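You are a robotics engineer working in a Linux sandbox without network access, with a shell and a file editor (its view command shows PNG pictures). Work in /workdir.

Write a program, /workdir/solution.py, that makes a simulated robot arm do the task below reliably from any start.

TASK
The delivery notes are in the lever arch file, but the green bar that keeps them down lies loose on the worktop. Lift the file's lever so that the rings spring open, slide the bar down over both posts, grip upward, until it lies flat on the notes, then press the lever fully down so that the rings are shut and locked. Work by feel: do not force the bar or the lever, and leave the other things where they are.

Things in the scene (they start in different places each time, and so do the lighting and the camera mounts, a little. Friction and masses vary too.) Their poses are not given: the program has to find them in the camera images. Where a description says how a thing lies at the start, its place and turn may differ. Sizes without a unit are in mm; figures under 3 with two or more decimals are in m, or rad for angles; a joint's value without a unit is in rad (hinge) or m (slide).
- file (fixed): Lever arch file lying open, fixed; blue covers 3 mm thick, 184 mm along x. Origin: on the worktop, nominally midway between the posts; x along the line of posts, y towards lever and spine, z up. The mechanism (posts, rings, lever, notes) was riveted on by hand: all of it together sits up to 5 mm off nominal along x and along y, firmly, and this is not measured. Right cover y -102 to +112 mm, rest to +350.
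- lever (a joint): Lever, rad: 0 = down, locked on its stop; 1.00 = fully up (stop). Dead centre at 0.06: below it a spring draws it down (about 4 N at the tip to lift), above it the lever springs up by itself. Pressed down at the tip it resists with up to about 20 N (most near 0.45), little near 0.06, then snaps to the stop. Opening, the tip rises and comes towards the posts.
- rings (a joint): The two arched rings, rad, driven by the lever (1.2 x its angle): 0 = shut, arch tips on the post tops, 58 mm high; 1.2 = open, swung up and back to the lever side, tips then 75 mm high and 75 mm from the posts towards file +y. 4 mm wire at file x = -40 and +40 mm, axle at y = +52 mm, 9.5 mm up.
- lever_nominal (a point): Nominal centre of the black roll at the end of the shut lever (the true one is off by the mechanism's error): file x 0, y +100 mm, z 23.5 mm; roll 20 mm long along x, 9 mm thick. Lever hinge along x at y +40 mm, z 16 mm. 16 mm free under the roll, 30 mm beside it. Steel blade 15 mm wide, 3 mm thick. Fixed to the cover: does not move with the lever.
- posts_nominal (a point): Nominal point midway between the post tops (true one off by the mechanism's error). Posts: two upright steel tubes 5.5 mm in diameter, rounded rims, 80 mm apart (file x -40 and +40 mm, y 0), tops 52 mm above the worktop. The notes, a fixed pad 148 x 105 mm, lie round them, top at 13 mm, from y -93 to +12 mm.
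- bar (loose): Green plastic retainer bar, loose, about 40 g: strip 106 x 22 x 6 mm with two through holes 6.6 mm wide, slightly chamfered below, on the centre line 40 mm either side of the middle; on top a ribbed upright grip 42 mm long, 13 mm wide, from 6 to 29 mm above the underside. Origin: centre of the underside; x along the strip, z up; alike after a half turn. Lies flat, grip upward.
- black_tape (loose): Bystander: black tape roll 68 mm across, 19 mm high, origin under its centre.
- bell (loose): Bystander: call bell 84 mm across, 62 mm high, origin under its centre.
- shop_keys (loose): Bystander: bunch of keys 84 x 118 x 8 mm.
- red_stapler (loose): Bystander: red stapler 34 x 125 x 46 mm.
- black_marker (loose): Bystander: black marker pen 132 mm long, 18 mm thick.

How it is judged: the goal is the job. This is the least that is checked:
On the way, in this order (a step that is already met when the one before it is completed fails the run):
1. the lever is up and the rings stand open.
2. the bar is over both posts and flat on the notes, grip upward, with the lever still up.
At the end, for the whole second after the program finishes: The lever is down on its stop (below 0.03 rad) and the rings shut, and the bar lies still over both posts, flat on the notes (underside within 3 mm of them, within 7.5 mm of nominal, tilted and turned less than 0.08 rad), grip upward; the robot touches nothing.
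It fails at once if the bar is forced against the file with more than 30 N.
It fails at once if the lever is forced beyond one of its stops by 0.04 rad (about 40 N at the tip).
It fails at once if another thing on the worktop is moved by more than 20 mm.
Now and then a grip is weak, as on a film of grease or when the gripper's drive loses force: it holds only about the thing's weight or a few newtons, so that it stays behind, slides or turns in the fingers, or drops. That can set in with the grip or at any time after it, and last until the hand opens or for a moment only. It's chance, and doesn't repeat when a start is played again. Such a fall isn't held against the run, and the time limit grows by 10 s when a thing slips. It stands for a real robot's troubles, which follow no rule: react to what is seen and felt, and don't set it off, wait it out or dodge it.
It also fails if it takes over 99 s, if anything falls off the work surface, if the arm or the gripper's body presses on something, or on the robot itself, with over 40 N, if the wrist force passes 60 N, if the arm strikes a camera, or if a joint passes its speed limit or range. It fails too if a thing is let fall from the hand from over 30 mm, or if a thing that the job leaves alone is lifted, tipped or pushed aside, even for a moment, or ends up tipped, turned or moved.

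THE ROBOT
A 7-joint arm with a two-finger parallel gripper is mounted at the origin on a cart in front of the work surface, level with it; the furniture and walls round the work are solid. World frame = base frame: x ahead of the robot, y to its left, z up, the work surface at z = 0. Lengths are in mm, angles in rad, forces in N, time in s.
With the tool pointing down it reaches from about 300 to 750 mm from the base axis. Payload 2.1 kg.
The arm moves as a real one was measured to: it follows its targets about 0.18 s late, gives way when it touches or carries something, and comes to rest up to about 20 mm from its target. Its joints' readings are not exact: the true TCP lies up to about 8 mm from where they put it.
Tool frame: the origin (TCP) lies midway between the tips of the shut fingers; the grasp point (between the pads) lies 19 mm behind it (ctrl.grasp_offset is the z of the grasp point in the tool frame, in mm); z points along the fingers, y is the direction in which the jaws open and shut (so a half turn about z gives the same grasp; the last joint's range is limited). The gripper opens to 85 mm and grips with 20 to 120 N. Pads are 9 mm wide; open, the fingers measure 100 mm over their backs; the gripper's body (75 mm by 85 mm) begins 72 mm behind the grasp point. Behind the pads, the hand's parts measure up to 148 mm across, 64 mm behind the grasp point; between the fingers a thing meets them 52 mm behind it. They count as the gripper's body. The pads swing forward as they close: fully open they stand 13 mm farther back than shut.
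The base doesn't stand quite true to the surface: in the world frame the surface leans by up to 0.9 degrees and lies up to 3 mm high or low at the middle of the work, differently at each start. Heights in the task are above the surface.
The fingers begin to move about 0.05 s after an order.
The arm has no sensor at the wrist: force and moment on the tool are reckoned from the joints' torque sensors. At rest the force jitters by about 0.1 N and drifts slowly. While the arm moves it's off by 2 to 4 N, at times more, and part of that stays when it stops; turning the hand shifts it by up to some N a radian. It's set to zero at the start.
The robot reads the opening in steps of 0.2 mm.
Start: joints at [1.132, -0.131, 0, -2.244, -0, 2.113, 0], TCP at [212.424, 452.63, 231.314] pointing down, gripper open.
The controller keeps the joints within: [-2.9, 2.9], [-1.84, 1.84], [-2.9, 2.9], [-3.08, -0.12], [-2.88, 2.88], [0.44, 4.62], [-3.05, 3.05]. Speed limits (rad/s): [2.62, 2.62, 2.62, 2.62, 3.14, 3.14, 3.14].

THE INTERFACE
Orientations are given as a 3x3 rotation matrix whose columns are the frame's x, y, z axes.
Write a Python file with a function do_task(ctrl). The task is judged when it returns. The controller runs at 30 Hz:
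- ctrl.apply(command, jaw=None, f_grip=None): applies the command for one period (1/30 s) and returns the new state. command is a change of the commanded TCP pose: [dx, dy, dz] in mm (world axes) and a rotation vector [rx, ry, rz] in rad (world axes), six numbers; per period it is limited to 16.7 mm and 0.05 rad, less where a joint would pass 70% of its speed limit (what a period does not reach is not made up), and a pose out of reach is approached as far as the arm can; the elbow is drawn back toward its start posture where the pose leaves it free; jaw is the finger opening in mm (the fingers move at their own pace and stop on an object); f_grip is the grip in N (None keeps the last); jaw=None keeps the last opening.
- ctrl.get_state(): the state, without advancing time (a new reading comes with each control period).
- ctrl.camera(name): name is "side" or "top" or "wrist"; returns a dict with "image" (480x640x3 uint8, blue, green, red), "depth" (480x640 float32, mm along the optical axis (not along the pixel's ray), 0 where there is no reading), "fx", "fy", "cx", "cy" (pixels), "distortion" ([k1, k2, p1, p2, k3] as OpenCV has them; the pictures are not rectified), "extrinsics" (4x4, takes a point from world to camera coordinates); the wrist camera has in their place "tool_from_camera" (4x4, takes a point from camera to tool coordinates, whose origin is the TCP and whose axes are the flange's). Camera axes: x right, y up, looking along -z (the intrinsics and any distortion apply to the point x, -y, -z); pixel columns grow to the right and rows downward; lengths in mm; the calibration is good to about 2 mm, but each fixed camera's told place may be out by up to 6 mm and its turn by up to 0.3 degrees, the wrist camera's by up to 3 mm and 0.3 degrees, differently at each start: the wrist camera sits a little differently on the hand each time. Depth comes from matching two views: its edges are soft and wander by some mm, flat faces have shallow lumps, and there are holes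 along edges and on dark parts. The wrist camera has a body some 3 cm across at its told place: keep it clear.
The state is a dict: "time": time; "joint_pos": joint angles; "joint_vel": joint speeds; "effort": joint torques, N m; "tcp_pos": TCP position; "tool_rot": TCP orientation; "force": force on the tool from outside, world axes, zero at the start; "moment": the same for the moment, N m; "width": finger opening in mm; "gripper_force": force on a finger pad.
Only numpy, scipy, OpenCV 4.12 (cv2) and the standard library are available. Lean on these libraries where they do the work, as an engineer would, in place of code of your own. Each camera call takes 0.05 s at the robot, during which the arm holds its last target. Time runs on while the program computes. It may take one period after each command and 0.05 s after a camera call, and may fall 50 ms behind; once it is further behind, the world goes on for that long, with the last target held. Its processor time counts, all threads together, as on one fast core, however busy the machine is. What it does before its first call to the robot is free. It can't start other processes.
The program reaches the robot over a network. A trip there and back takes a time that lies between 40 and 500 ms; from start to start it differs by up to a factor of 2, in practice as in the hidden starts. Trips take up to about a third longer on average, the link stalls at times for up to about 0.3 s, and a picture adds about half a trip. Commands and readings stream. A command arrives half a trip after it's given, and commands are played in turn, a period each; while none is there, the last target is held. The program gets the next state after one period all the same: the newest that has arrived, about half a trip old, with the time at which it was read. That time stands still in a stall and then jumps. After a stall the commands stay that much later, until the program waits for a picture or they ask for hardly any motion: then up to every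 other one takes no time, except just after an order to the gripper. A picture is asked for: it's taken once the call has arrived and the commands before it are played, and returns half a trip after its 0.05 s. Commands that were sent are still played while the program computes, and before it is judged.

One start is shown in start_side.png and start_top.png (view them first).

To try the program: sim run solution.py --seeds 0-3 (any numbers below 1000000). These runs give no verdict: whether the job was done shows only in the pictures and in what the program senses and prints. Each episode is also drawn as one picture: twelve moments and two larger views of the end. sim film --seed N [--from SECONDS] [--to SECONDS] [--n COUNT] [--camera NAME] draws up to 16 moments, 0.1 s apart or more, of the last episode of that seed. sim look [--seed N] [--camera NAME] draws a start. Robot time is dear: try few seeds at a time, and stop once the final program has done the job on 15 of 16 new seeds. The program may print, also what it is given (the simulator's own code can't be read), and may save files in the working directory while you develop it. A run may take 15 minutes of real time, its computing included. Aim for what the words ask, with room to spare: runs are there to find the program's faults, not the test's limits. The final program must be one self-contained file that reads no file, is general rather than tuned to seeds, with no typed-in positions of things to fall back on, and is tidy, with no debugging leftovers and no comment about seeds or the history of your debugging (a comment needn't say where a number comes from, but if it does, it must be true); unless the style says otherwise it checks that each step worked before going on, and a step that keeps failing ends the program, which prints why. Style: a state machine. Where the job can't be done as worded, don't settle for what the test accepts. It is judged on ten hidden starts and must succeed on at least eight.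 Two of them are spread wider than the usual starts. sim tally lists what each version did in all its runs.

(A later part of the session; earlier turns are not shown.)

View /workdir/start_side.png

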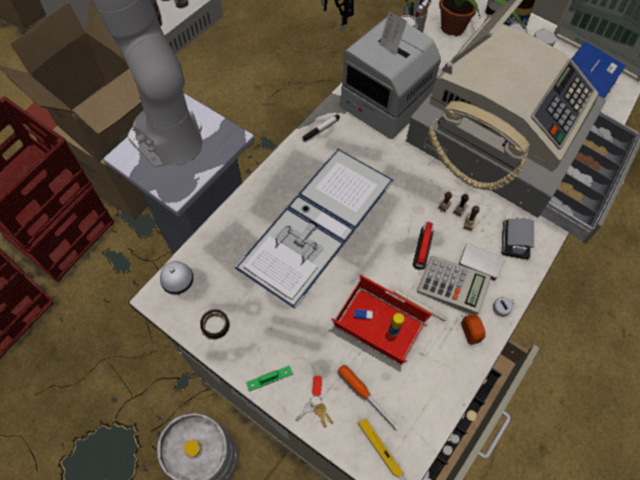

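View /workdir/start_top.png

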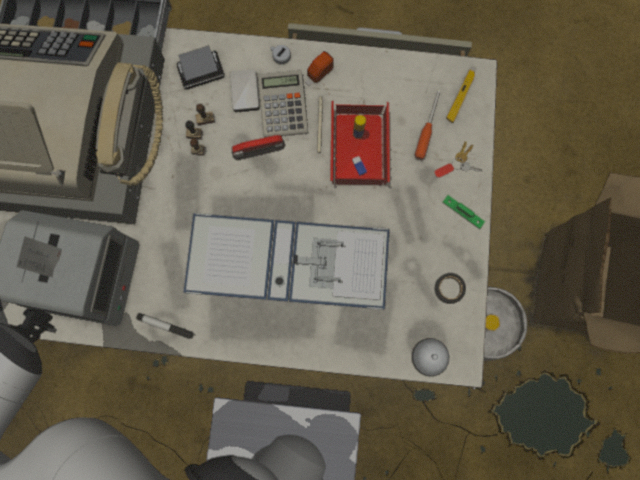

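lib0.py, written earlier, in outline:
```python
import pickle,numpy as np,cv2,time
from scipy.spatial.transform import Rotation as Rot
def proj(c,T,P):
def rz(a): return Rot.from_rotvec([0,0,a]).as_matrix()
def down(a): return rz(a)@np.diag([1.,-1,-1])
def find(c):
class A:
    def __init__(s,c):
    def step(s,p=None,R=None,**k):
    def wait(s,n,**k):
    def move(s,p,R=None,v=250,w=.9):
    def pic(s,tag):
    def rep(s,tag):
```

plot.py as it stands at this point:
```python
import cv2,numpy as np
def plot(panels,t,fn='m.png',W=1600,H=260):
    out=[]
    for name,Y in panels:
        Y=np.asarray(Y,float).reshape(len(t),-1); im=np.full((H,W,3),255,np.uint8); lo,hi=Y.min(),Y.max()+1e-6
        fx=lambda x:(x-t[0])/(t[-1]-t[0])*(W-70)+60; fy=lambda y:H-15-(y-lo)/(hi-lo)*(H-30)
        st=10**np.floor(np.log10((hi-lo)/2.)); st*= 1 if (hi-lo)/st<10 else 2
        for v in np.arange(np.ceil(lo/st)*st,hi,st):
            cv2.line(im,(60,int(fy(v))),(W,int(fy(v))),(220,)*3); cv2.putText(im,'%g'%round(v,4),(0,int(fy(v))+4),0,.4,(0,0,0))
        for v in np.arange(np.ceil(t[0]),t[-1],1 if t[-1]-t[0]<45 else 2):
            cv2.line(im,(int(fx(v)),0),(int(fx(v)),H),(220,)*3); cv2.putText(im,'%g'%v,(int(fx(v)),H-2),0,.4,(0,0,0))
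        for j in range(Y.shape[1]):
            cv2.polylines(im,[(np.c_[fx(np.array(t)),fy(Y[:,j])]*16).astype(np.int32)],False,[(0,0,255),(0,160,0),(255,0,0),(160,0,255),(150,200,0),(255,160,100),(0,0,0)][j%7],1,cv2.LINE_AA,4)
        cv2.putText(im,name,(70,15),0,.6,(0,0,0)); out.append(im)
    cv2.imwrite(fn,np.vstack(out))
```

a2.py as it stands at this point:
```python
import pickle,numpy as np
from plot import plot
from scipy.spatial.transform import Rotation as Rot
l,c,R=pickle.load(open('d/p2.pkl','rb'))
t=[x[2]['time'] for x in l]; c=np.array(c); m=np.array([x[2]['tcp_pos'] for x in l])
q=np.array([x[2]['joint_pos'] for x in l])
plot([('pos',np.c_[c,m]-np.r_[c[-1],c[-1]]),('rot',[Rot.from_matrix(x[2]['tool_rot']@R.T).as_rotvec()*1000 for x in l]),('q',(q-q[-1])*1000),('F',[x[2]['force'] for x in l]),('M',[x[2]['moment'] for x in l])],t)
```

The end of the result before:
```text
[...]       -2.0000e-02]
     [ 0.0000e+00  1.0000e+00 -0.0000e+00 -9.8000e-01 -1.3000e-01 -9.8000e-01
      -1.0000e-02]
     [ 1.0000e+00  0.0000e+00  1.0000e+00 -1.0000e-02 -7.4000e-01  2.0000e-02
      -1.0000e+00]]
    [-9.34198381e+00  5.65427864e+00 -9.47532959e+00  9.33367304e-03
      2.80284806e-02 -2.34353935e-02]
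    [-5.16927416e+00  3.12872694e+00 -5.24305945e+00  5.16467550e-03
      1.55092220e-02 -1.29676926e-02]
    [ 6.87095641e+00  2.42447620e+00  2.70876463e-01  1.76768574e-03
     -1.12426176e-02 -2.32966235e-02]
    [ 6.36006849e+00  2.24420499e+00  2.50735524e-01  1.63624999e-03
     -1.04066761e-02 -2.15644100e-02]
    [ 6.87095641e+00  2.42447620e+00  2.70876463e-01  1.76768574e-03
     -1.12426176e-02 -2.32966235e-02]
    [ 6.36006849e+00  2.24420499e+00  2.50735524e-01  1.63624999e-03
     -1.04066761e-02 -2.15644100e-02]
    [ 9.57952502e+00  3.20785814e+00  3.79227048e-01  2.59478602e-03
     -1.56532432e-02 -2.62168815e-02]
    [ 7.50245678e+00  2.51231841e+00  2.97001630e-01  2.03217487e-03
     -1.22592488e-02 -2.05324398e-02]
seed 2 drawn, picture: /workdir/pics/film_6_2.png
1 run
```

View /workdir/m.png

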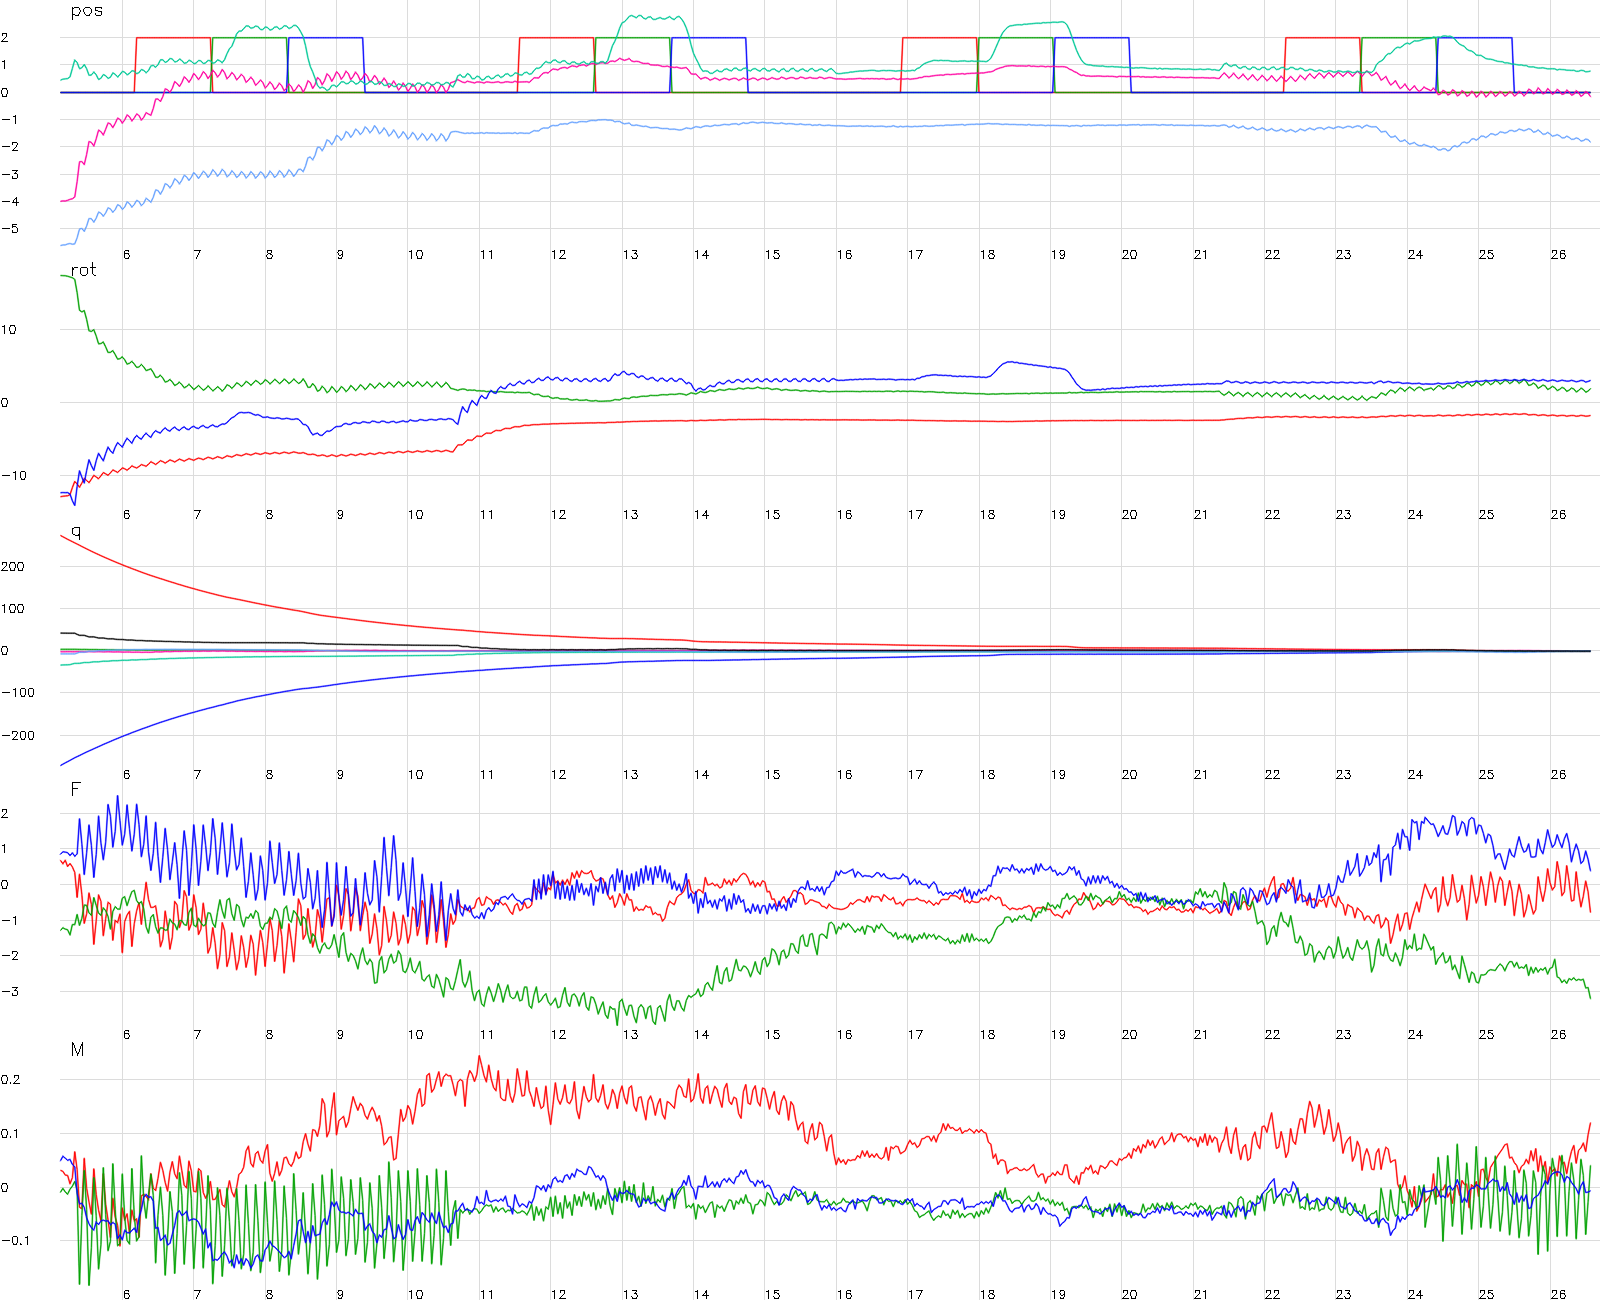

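```bash
cd /workdir; cat > a3.py <<'E'
from lib0 import *
from plot import plot
l,p,_=pickle.load(open('d/p1.pkl','rb'))
t=np.array([x[2]['time'] for x in l]); V=np.array([x[2]['joint_vel'] for x in l])
idx=[0,1,3,4,5,6]
for lag in (2,4,5,6,7):
  E=[]
  for i in range(len(l)):
    c=l[max(i-lag,0)]; s=l[i][2]
    e=np.r_[c[0]-s['tcp_pos'],Rot.from_matrix(c[1]@s['tool_rot'].T).as_rotvec()]
    E.append(np.linalg.solve(jac(s['joint_pos'],s['tcp_pos'])[:,idx],e))
  E=np.array(E)*1000
  print('lag',lag)
  for k,j in enumerate(idx):
    m=(abs(V[:,j])>.012)&(abs(V[:,j])<.4)
    X=np.c_[np.sign(V[m,j]),V[m,j],np.ones(m.sum())]; w=np.linalg.lstsq(X,E[m,k],rcond=None)[0]
    print(j+1,w.round(1),(X@w-E[m,k]).std().round(1))
  if lag==5: plot([('q%d'%(j+1),np.c_[np.clip(E[:,k],-30,30),np.clip(V[:,j]*300,-30,30)]) for k,j in enumerate(idx)],t,H=220)
E
python3 a3.py
```

View /workdir/m.png

```text
lag 2
1 [-11.9 317.1  -2.1] 19.6
2 [ 17.8 230.7  -4.5] 19.2
4 [ 14.7 256.8   2.1] 13.7
5 [10.4 83.   1.3] 7.5
6 [ 23.7 164.4  -6.3] 18.3
7 [ 17.2 198.8  -2.7] 15.3
lag 4
1 [ -6.6 205.3  -1.7] 12.6
2 [ 16.8 177.1  -4.2] 14.3
4 [ 12.6 201.1   3.6] 10.6
5 [12.  50.9 -0. ] 5.9
6 [ 17.8 143.5 -10.1] 11.4
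7 [ 17.1 137.9  -3.6] 6.5
lag 5
1 [ -4.1 148.   -1.8] 9.4
2 [ 16.4 148.9  -4.1] 12.3
4 [ 11.6 171.9   4.3] 10.0
5 [13.  31.9 -0.8] 5.2
6 [ 15.6 126.6 -11.5] 8.9
7 [ 17.4 104.9  -4.1] 4.4
lag 6
1 [-1.7 89.8 -2. ] 6.3
2 [ 16.2 119.8  -4.1] 10.7
4 [ 10.7 141.9   4.8] 10.1
5 [14.1 11.  -1.8] 4.5
6 [ 14.2 103.4 -12.4] 7.6
7 [17.9 70.2 -4.4] 4.6
lag 7
1 [ 0.6 30.8 -2.4] 3.7
2 [16.  89.6 -4.1] 9.6
4 [  9.9 111.2   5.2] 10.5
5 [ 15.4 -11.6  -2.8] 3.9
6 [ 13.6  73.7 -13. ] 7.6
7 [18.5 33.9 -4.8] 5.8
```

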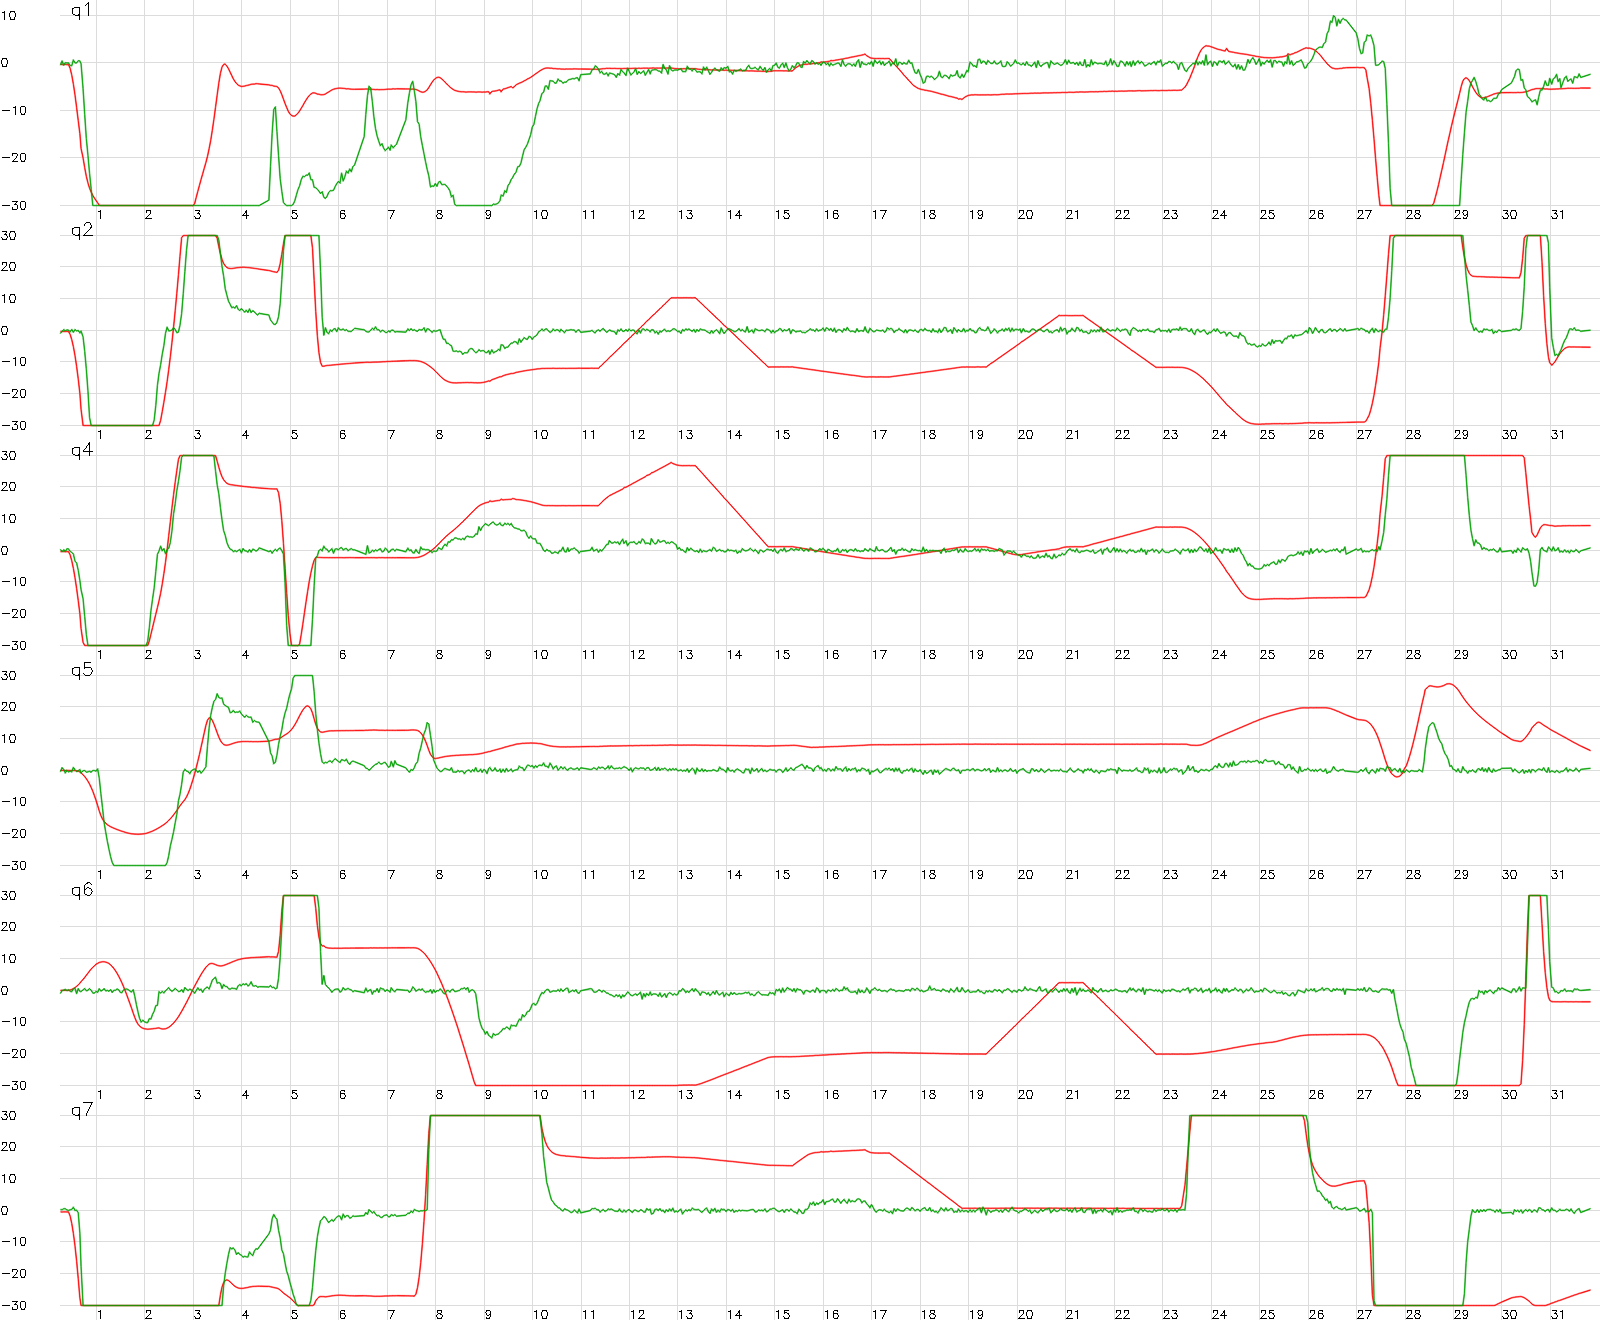

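```bash
cd /workdir; cat > a3.py <<'E'
from lib0 import *
from plot import plot
l,p,_=pickle.load(open('d/p1.pkl','rb'))
t=np.array([x[2]['time'] for x in l]); V=np.array([x[2]['joint_vel'] for x in l])
Kq=np.array([40,30,50,25,35,25,10.])
Js=[jac(x[2]['joint_pos'],x[2]['tcp_pos']) for x in l]
for kx,kr in((400,15),(750,15),(1000,15),(750,30),(1500,30)):
 for lag in (5,):
  E=[]
  for i in range(len(l)):
    c=l[max(i-lag,0)]; s=l[i][2]
    e=np.r_[(c[0]-s['tcp_pos'])/1000,Rot.from_matrix(c[1]@s['tool_rot'].T).as_rotvec()]
    J=Js[i].copy(); J[:3]/=1000
    eq=np.linalg.pinv(J)@e
    Jf=jac(s['joint_pos'],s['tcp_pos']-s['tool_rot'][:,2]*160); Jf[:3]/=1000
    E.append(Kq*eq+Jf.T@(np.r_[[kx]*3,[kr]*3]*(Jf@eq)))
  E=np.array(E)
  print('lag',lag,kx,kr)
  for j in range(7):
    m=(abs(V[:,j])>.008)&(abs(V).max(1)<.15)
    X=np.c_[np.sign(V[m,j]),V[m,j],np.ones(m.sum())]; w=np.linalg.lstsq(X,E[m,j],rcond=None)[0]
    print(j+1,w.round(2),(X@w-E[m,j]).std().round(2))
  if (kx,kr)==(750,15): plot([('q%d'%(j+1),np.c_[np.clip(E[:,j],-3,3),np.clip(V[:,j]*30,-3,3)]) for j in range(7)],t,H=200)
E
python3 a3.py
```

View /workdir/m.png

```text
lag 5 400 15
1 [ 0.28 -6.73 -0.52] 0.28
2 [ 1.01 13.22 -1.3 ] 1.44
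3 [ 0.25 -0.31 -0.58] 0.28
4 [1.18 6.87 0.69] 0.14
5 [ 0.19 -2.9   0.19] 0.16
6 [0.66 1.16 0.14] 0.18
7 [0.44 2.81 0.06] 0.06
lag 5 750 15
1 [ 0.46 -8.04 -0.76] 0.48
2 [ 1.59 23.15 -2.41] 2.37
3 [ 0.32 -0.78 -0.89] 0.48
4 [1.97 7.59 1.19] 0.2
5 [ 0.18 -3.69  0.18] 0.18
6 [ 0.66 -1.4   0.52] 0.27
7 [0.44 2.81 0.06] 0.06
lag 5 1000 15
1 [ 0.59 -8.97 -0.93] 0.64
2 [ 2.   30.24 -3.2 ] 3.05
3 [ 0.37 -1.12 -1.11] 0.67
4 [2.53 8.11 1.55] 0.25
5 [ 0.18 -4.27  0.18] 0.19
6 [ 0.67 -3.23  0.79] 0.35
7 [0.44 2.81 0.06] 0.06
lag 5 750 30
1 [  0.38 -10.65  -0.92] 0.46
2 [ 1.61 24.06 -2.55] 2.43
3 [ 0.28  3.3  -1.01] 0.43
4 [1.9  7.13 1.11] 0.18
5 [ 0.15 -1.13  0.15] 0.3
6 [ 0.85 -1.42  0.53] 0.33
7 [0.68 4.57 0.15] 0.09
lag 5 1500 30
1 [  0.77 -13.44  -1.43] 0.88
2 [ 2.84 45.33 -4.92] 4.45
3 [ 0.43  2.3  -1.68] 0.91
4 [3.59 8.67 2.19] 0.35
5 [ 0.14 -2.85  0.14] 0.33
6 [ 0.86 -6.91  1.34] 0.57
7 [0.68 4.57 0.15] 0.09
```

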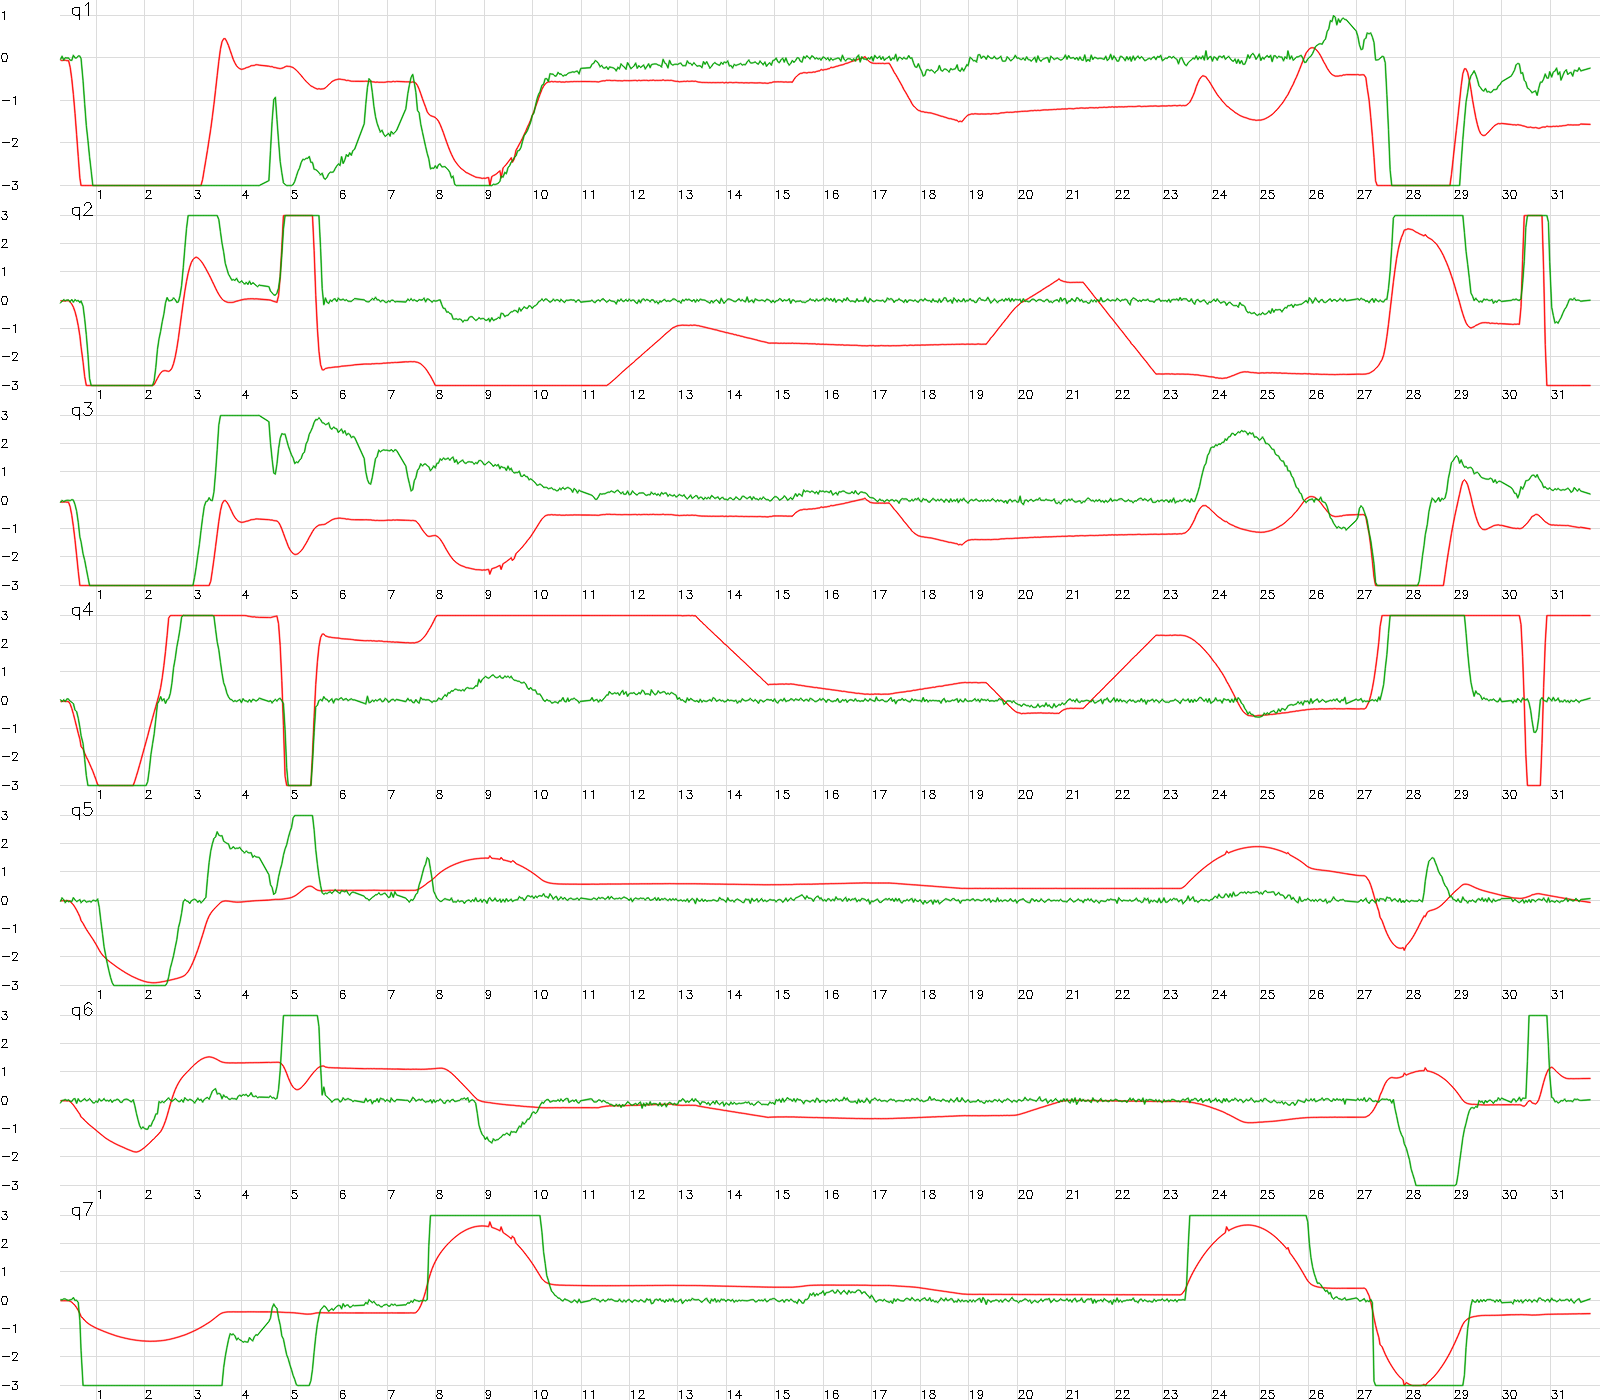

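```bash
cd /workdir; cat > p2.py <<'E'
def do_task(ctrl):
    a=A(ctrl)
    P=np.array([500.,-50,100]); R=down(0.)
    a.move(P+[0,0,130],R); a.move(P); a.wait(10); a.rep('0')
    nom=[]
    n0=len(a.log)
    for per,C,S in ((4,[0,0,9,-.015,0,.032],[3,4,0,0,-.03,0]),(6,[0,0,7,-.012,0,.03],[2,3.5,0,0,-.025,0]),(4,[0,0,12,-.018,0,.034],[5,5,0,0,-.032,0]),(5,[0,0,9,-.015,0,.032],[3,4,0,0,-.03,0])):
        for off in ([0,0,0],[2,0,0],[0,2,0],[0,0,2],[0,0,0]):
            for i in range(36 if per!=5 else 35):
                ph=2*np.pi*i/per; dx=np.cos(ph)*np.array(C)+np.sin(ph)*np.array(S)
                if i==0 and len(nom)==0: dx*=.5
                a.step(P+off+dx[:3],Rot.from_rotvec(dx[3:]).as_matrix()@R); nom.append(P+off)
    for i in range(20): a.step(P,R); nom.append(P)
    pickle.dump((a.log[n0:],nom,R),open('d/p2.pkl','wb'))
E
cat lib0.py p2.py > r.py; sim run r.py --seeds 3; python3 a2.py
```

View /workdir/m.png

```text
seed 3: ran (30.41 s)
  peaks (forces smoothed over 0.04 s; joint_speed as a share of its limit): {'wrist_N': 1.49, 'joint_speed': 0.22}
  printed:
    0 t4.53 err [-4.1  0.5 -5.7] [-16.  17. -11.] F [-2.  -2.7 -0.9] w 85.47
seed 3 drawn, picture: /workdir/pics/film_7_3.png
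1 run
```

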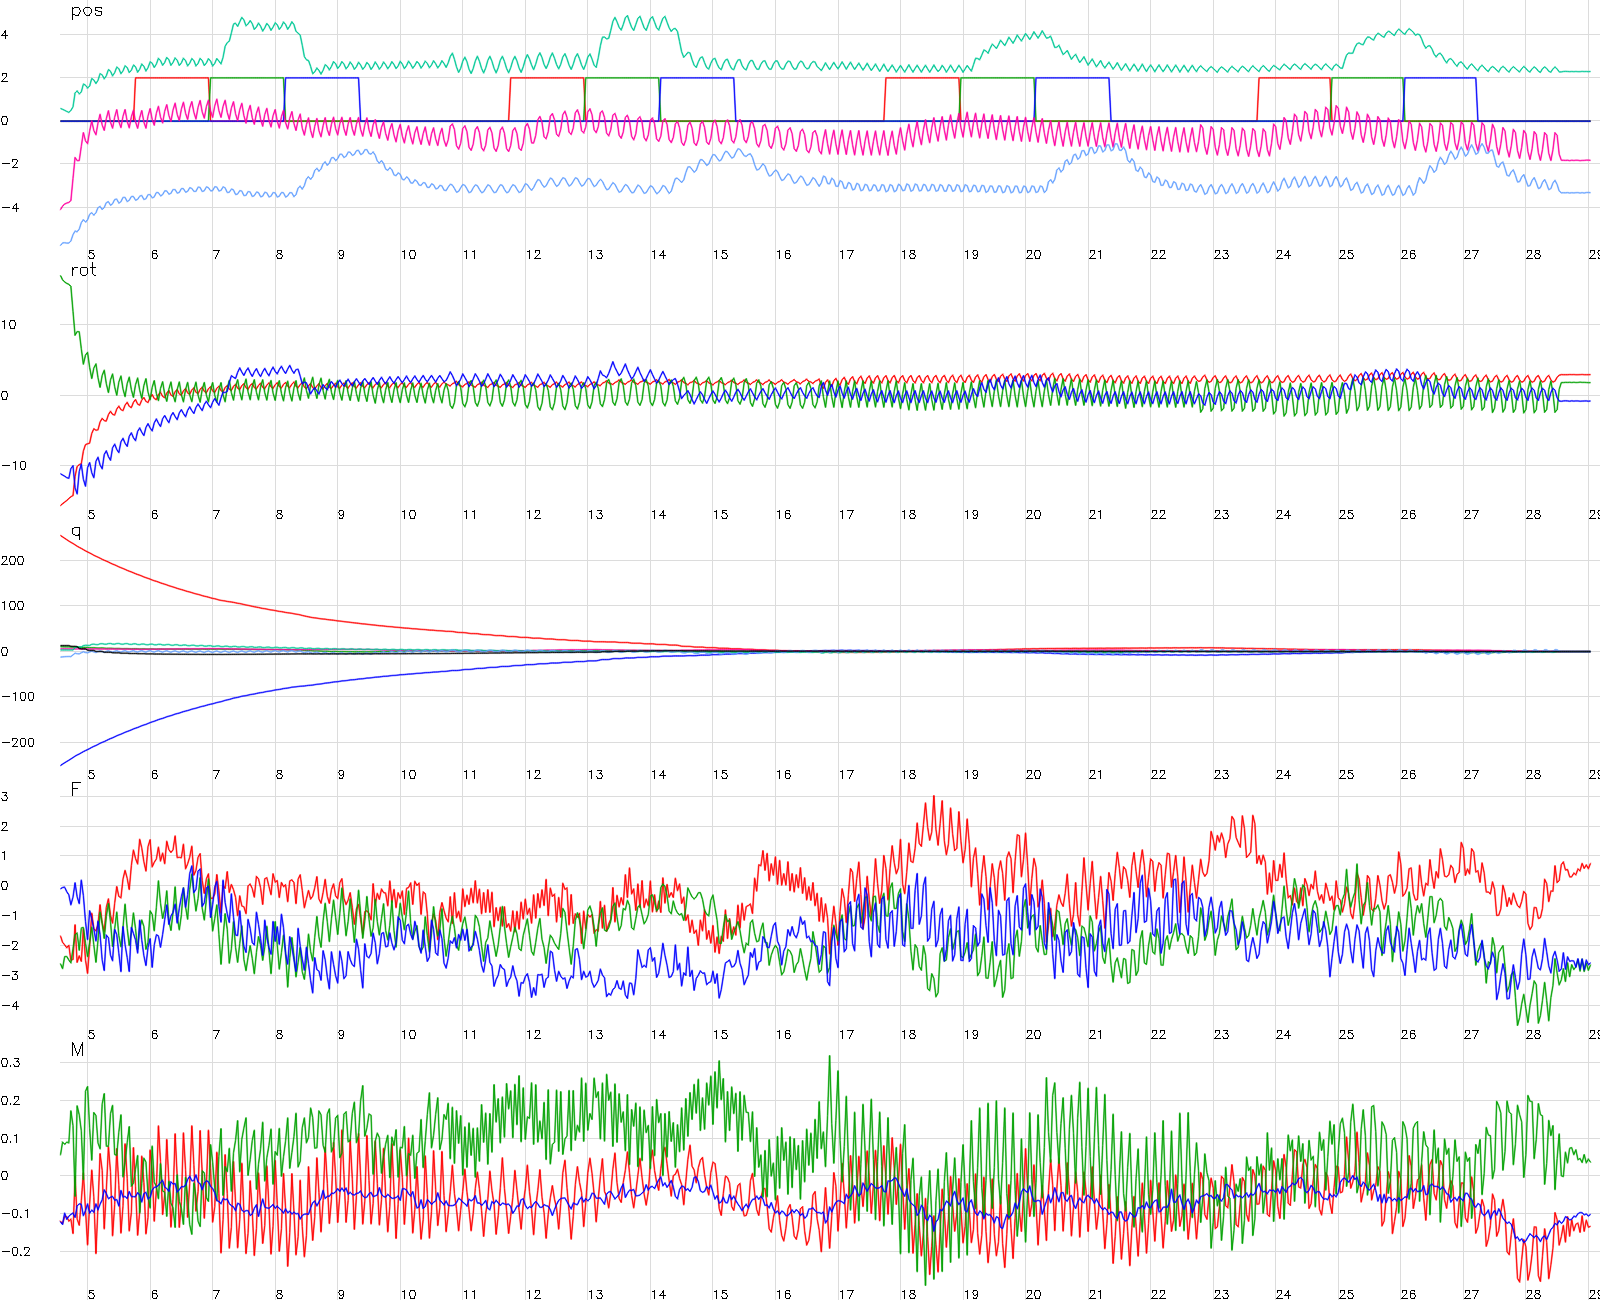

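```bash
cd /workdir; cat > a4.py <<'E'
from lib0 import *
l,P,(p,y,b,by)=pickle.load(open('d/p1.pkl','rb'))
def pts(c):
    u,v=np.meshgrid(np.arange(640.),np.arange(480.))
    K=np.array([[c['fx'],0,c['cx']],[0,c['fy'],c['cy']],[0,0,1]])
    n=cv2.undistortPoints(np.stack([u,v],-1).reshape(-1,1,2),K,c['distortion']).reshape(-1,2)
    d=c['depth'].ravel(); q=np.c_[n[:,0]*d,-n[:,1]*d,-d][d>0]
    T=c['tool_from_camera']; t=q@T[:3,:3].T+T[:3,3]
    return t,t@c['s']['tool_rot'].T+c['s']['tcp_pos']
def ras(a,b,h,ar,br,lo,hi,s=3):
    im=np.full((br[1]-br[0],ar[1]-ar[0]),-999.); m=(a>ar[0])&(a<ar[1])&(b>br[0])&(b<br[1])
    np.maximum.at(im,((br[1]-b[m]).astype(int),(a[m]-ar[0]).astype(int)),h[m])
    o=cv2.applyColorMap(np.clip((im-lo)/(hi-lo)*255,0,255).astype(np.uint8),cv2.COLORMAP_TURBO); o[im<-900]=255
    o=cv2.resize(o,None,fx=s,fy=s,interpolation=0)
    for v in range(-200,300,20):
        cv2.line(o,((v-ar[0])*s,0),((v-ar[0])*s,8),(0,0,0)); cv2.putText(o,str(v),((v-ar[0])*s,20),0,.35,(0,0,0)); cv2.line(o,(0,(br[1]-v)*s),(8,(br[1]-v)*s),(0,0,0)); cv2.putText(o,str(v),(10,(br[1]-v)*s),0,.35,(0,0,0))
    return o
o=[];o2=[]
for i in (1,3,4):
    t,w=pts(P[i]); f=(w-p)@rz(y)+[0,-38,0]; k=t[:,2]>8; f=f[k]
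    m=(abs(f[:,0])<80)&(f[:,1]>90)&(f[:,1]<200); X=np.c_[f[:,:2],np.ones(len(f))]
    for _ in range(4):
        c=np.linalg.lstsq(X[m],f[m,2],rcond=None)[0]; r=f[:,2]-X@c; m&=abs(r)<max(1,2*r[m].std())
    print(c,r[m].std())
    o.append(ras(f[:,0],f[:,1],r+3,(-100,100),(-110,130),0,30))
    if i==3: o2.append(ras(f[:,1],r+3,f[:,0],(-50,150),(-10,110),-50,50))
for i in (1,2):
    t,w=pts(P[i]); t=t[t[:,2]<8]
    o2.append(ras(t[:,1],-t[:,2],-t[:,0],(-100,100),(-10,110),-10,30))
cv2.imwrite('m.png',np.vstack([np.hstack(o),np.hstack(o2)]))
E
python3 a4.py
```

View /workdir/m.png

```text
[-1.80442375e-03 -8.39825932e-03  7.20751018e+00] 0.5362568475259706
[-3.53076564e-03 -1.07779035e-02  6.57876251e+00] 0.5762319919363197
[-4.60334491e-03 -1.11948883e-02  7.50676312e+00] 0.5848741344302044
```

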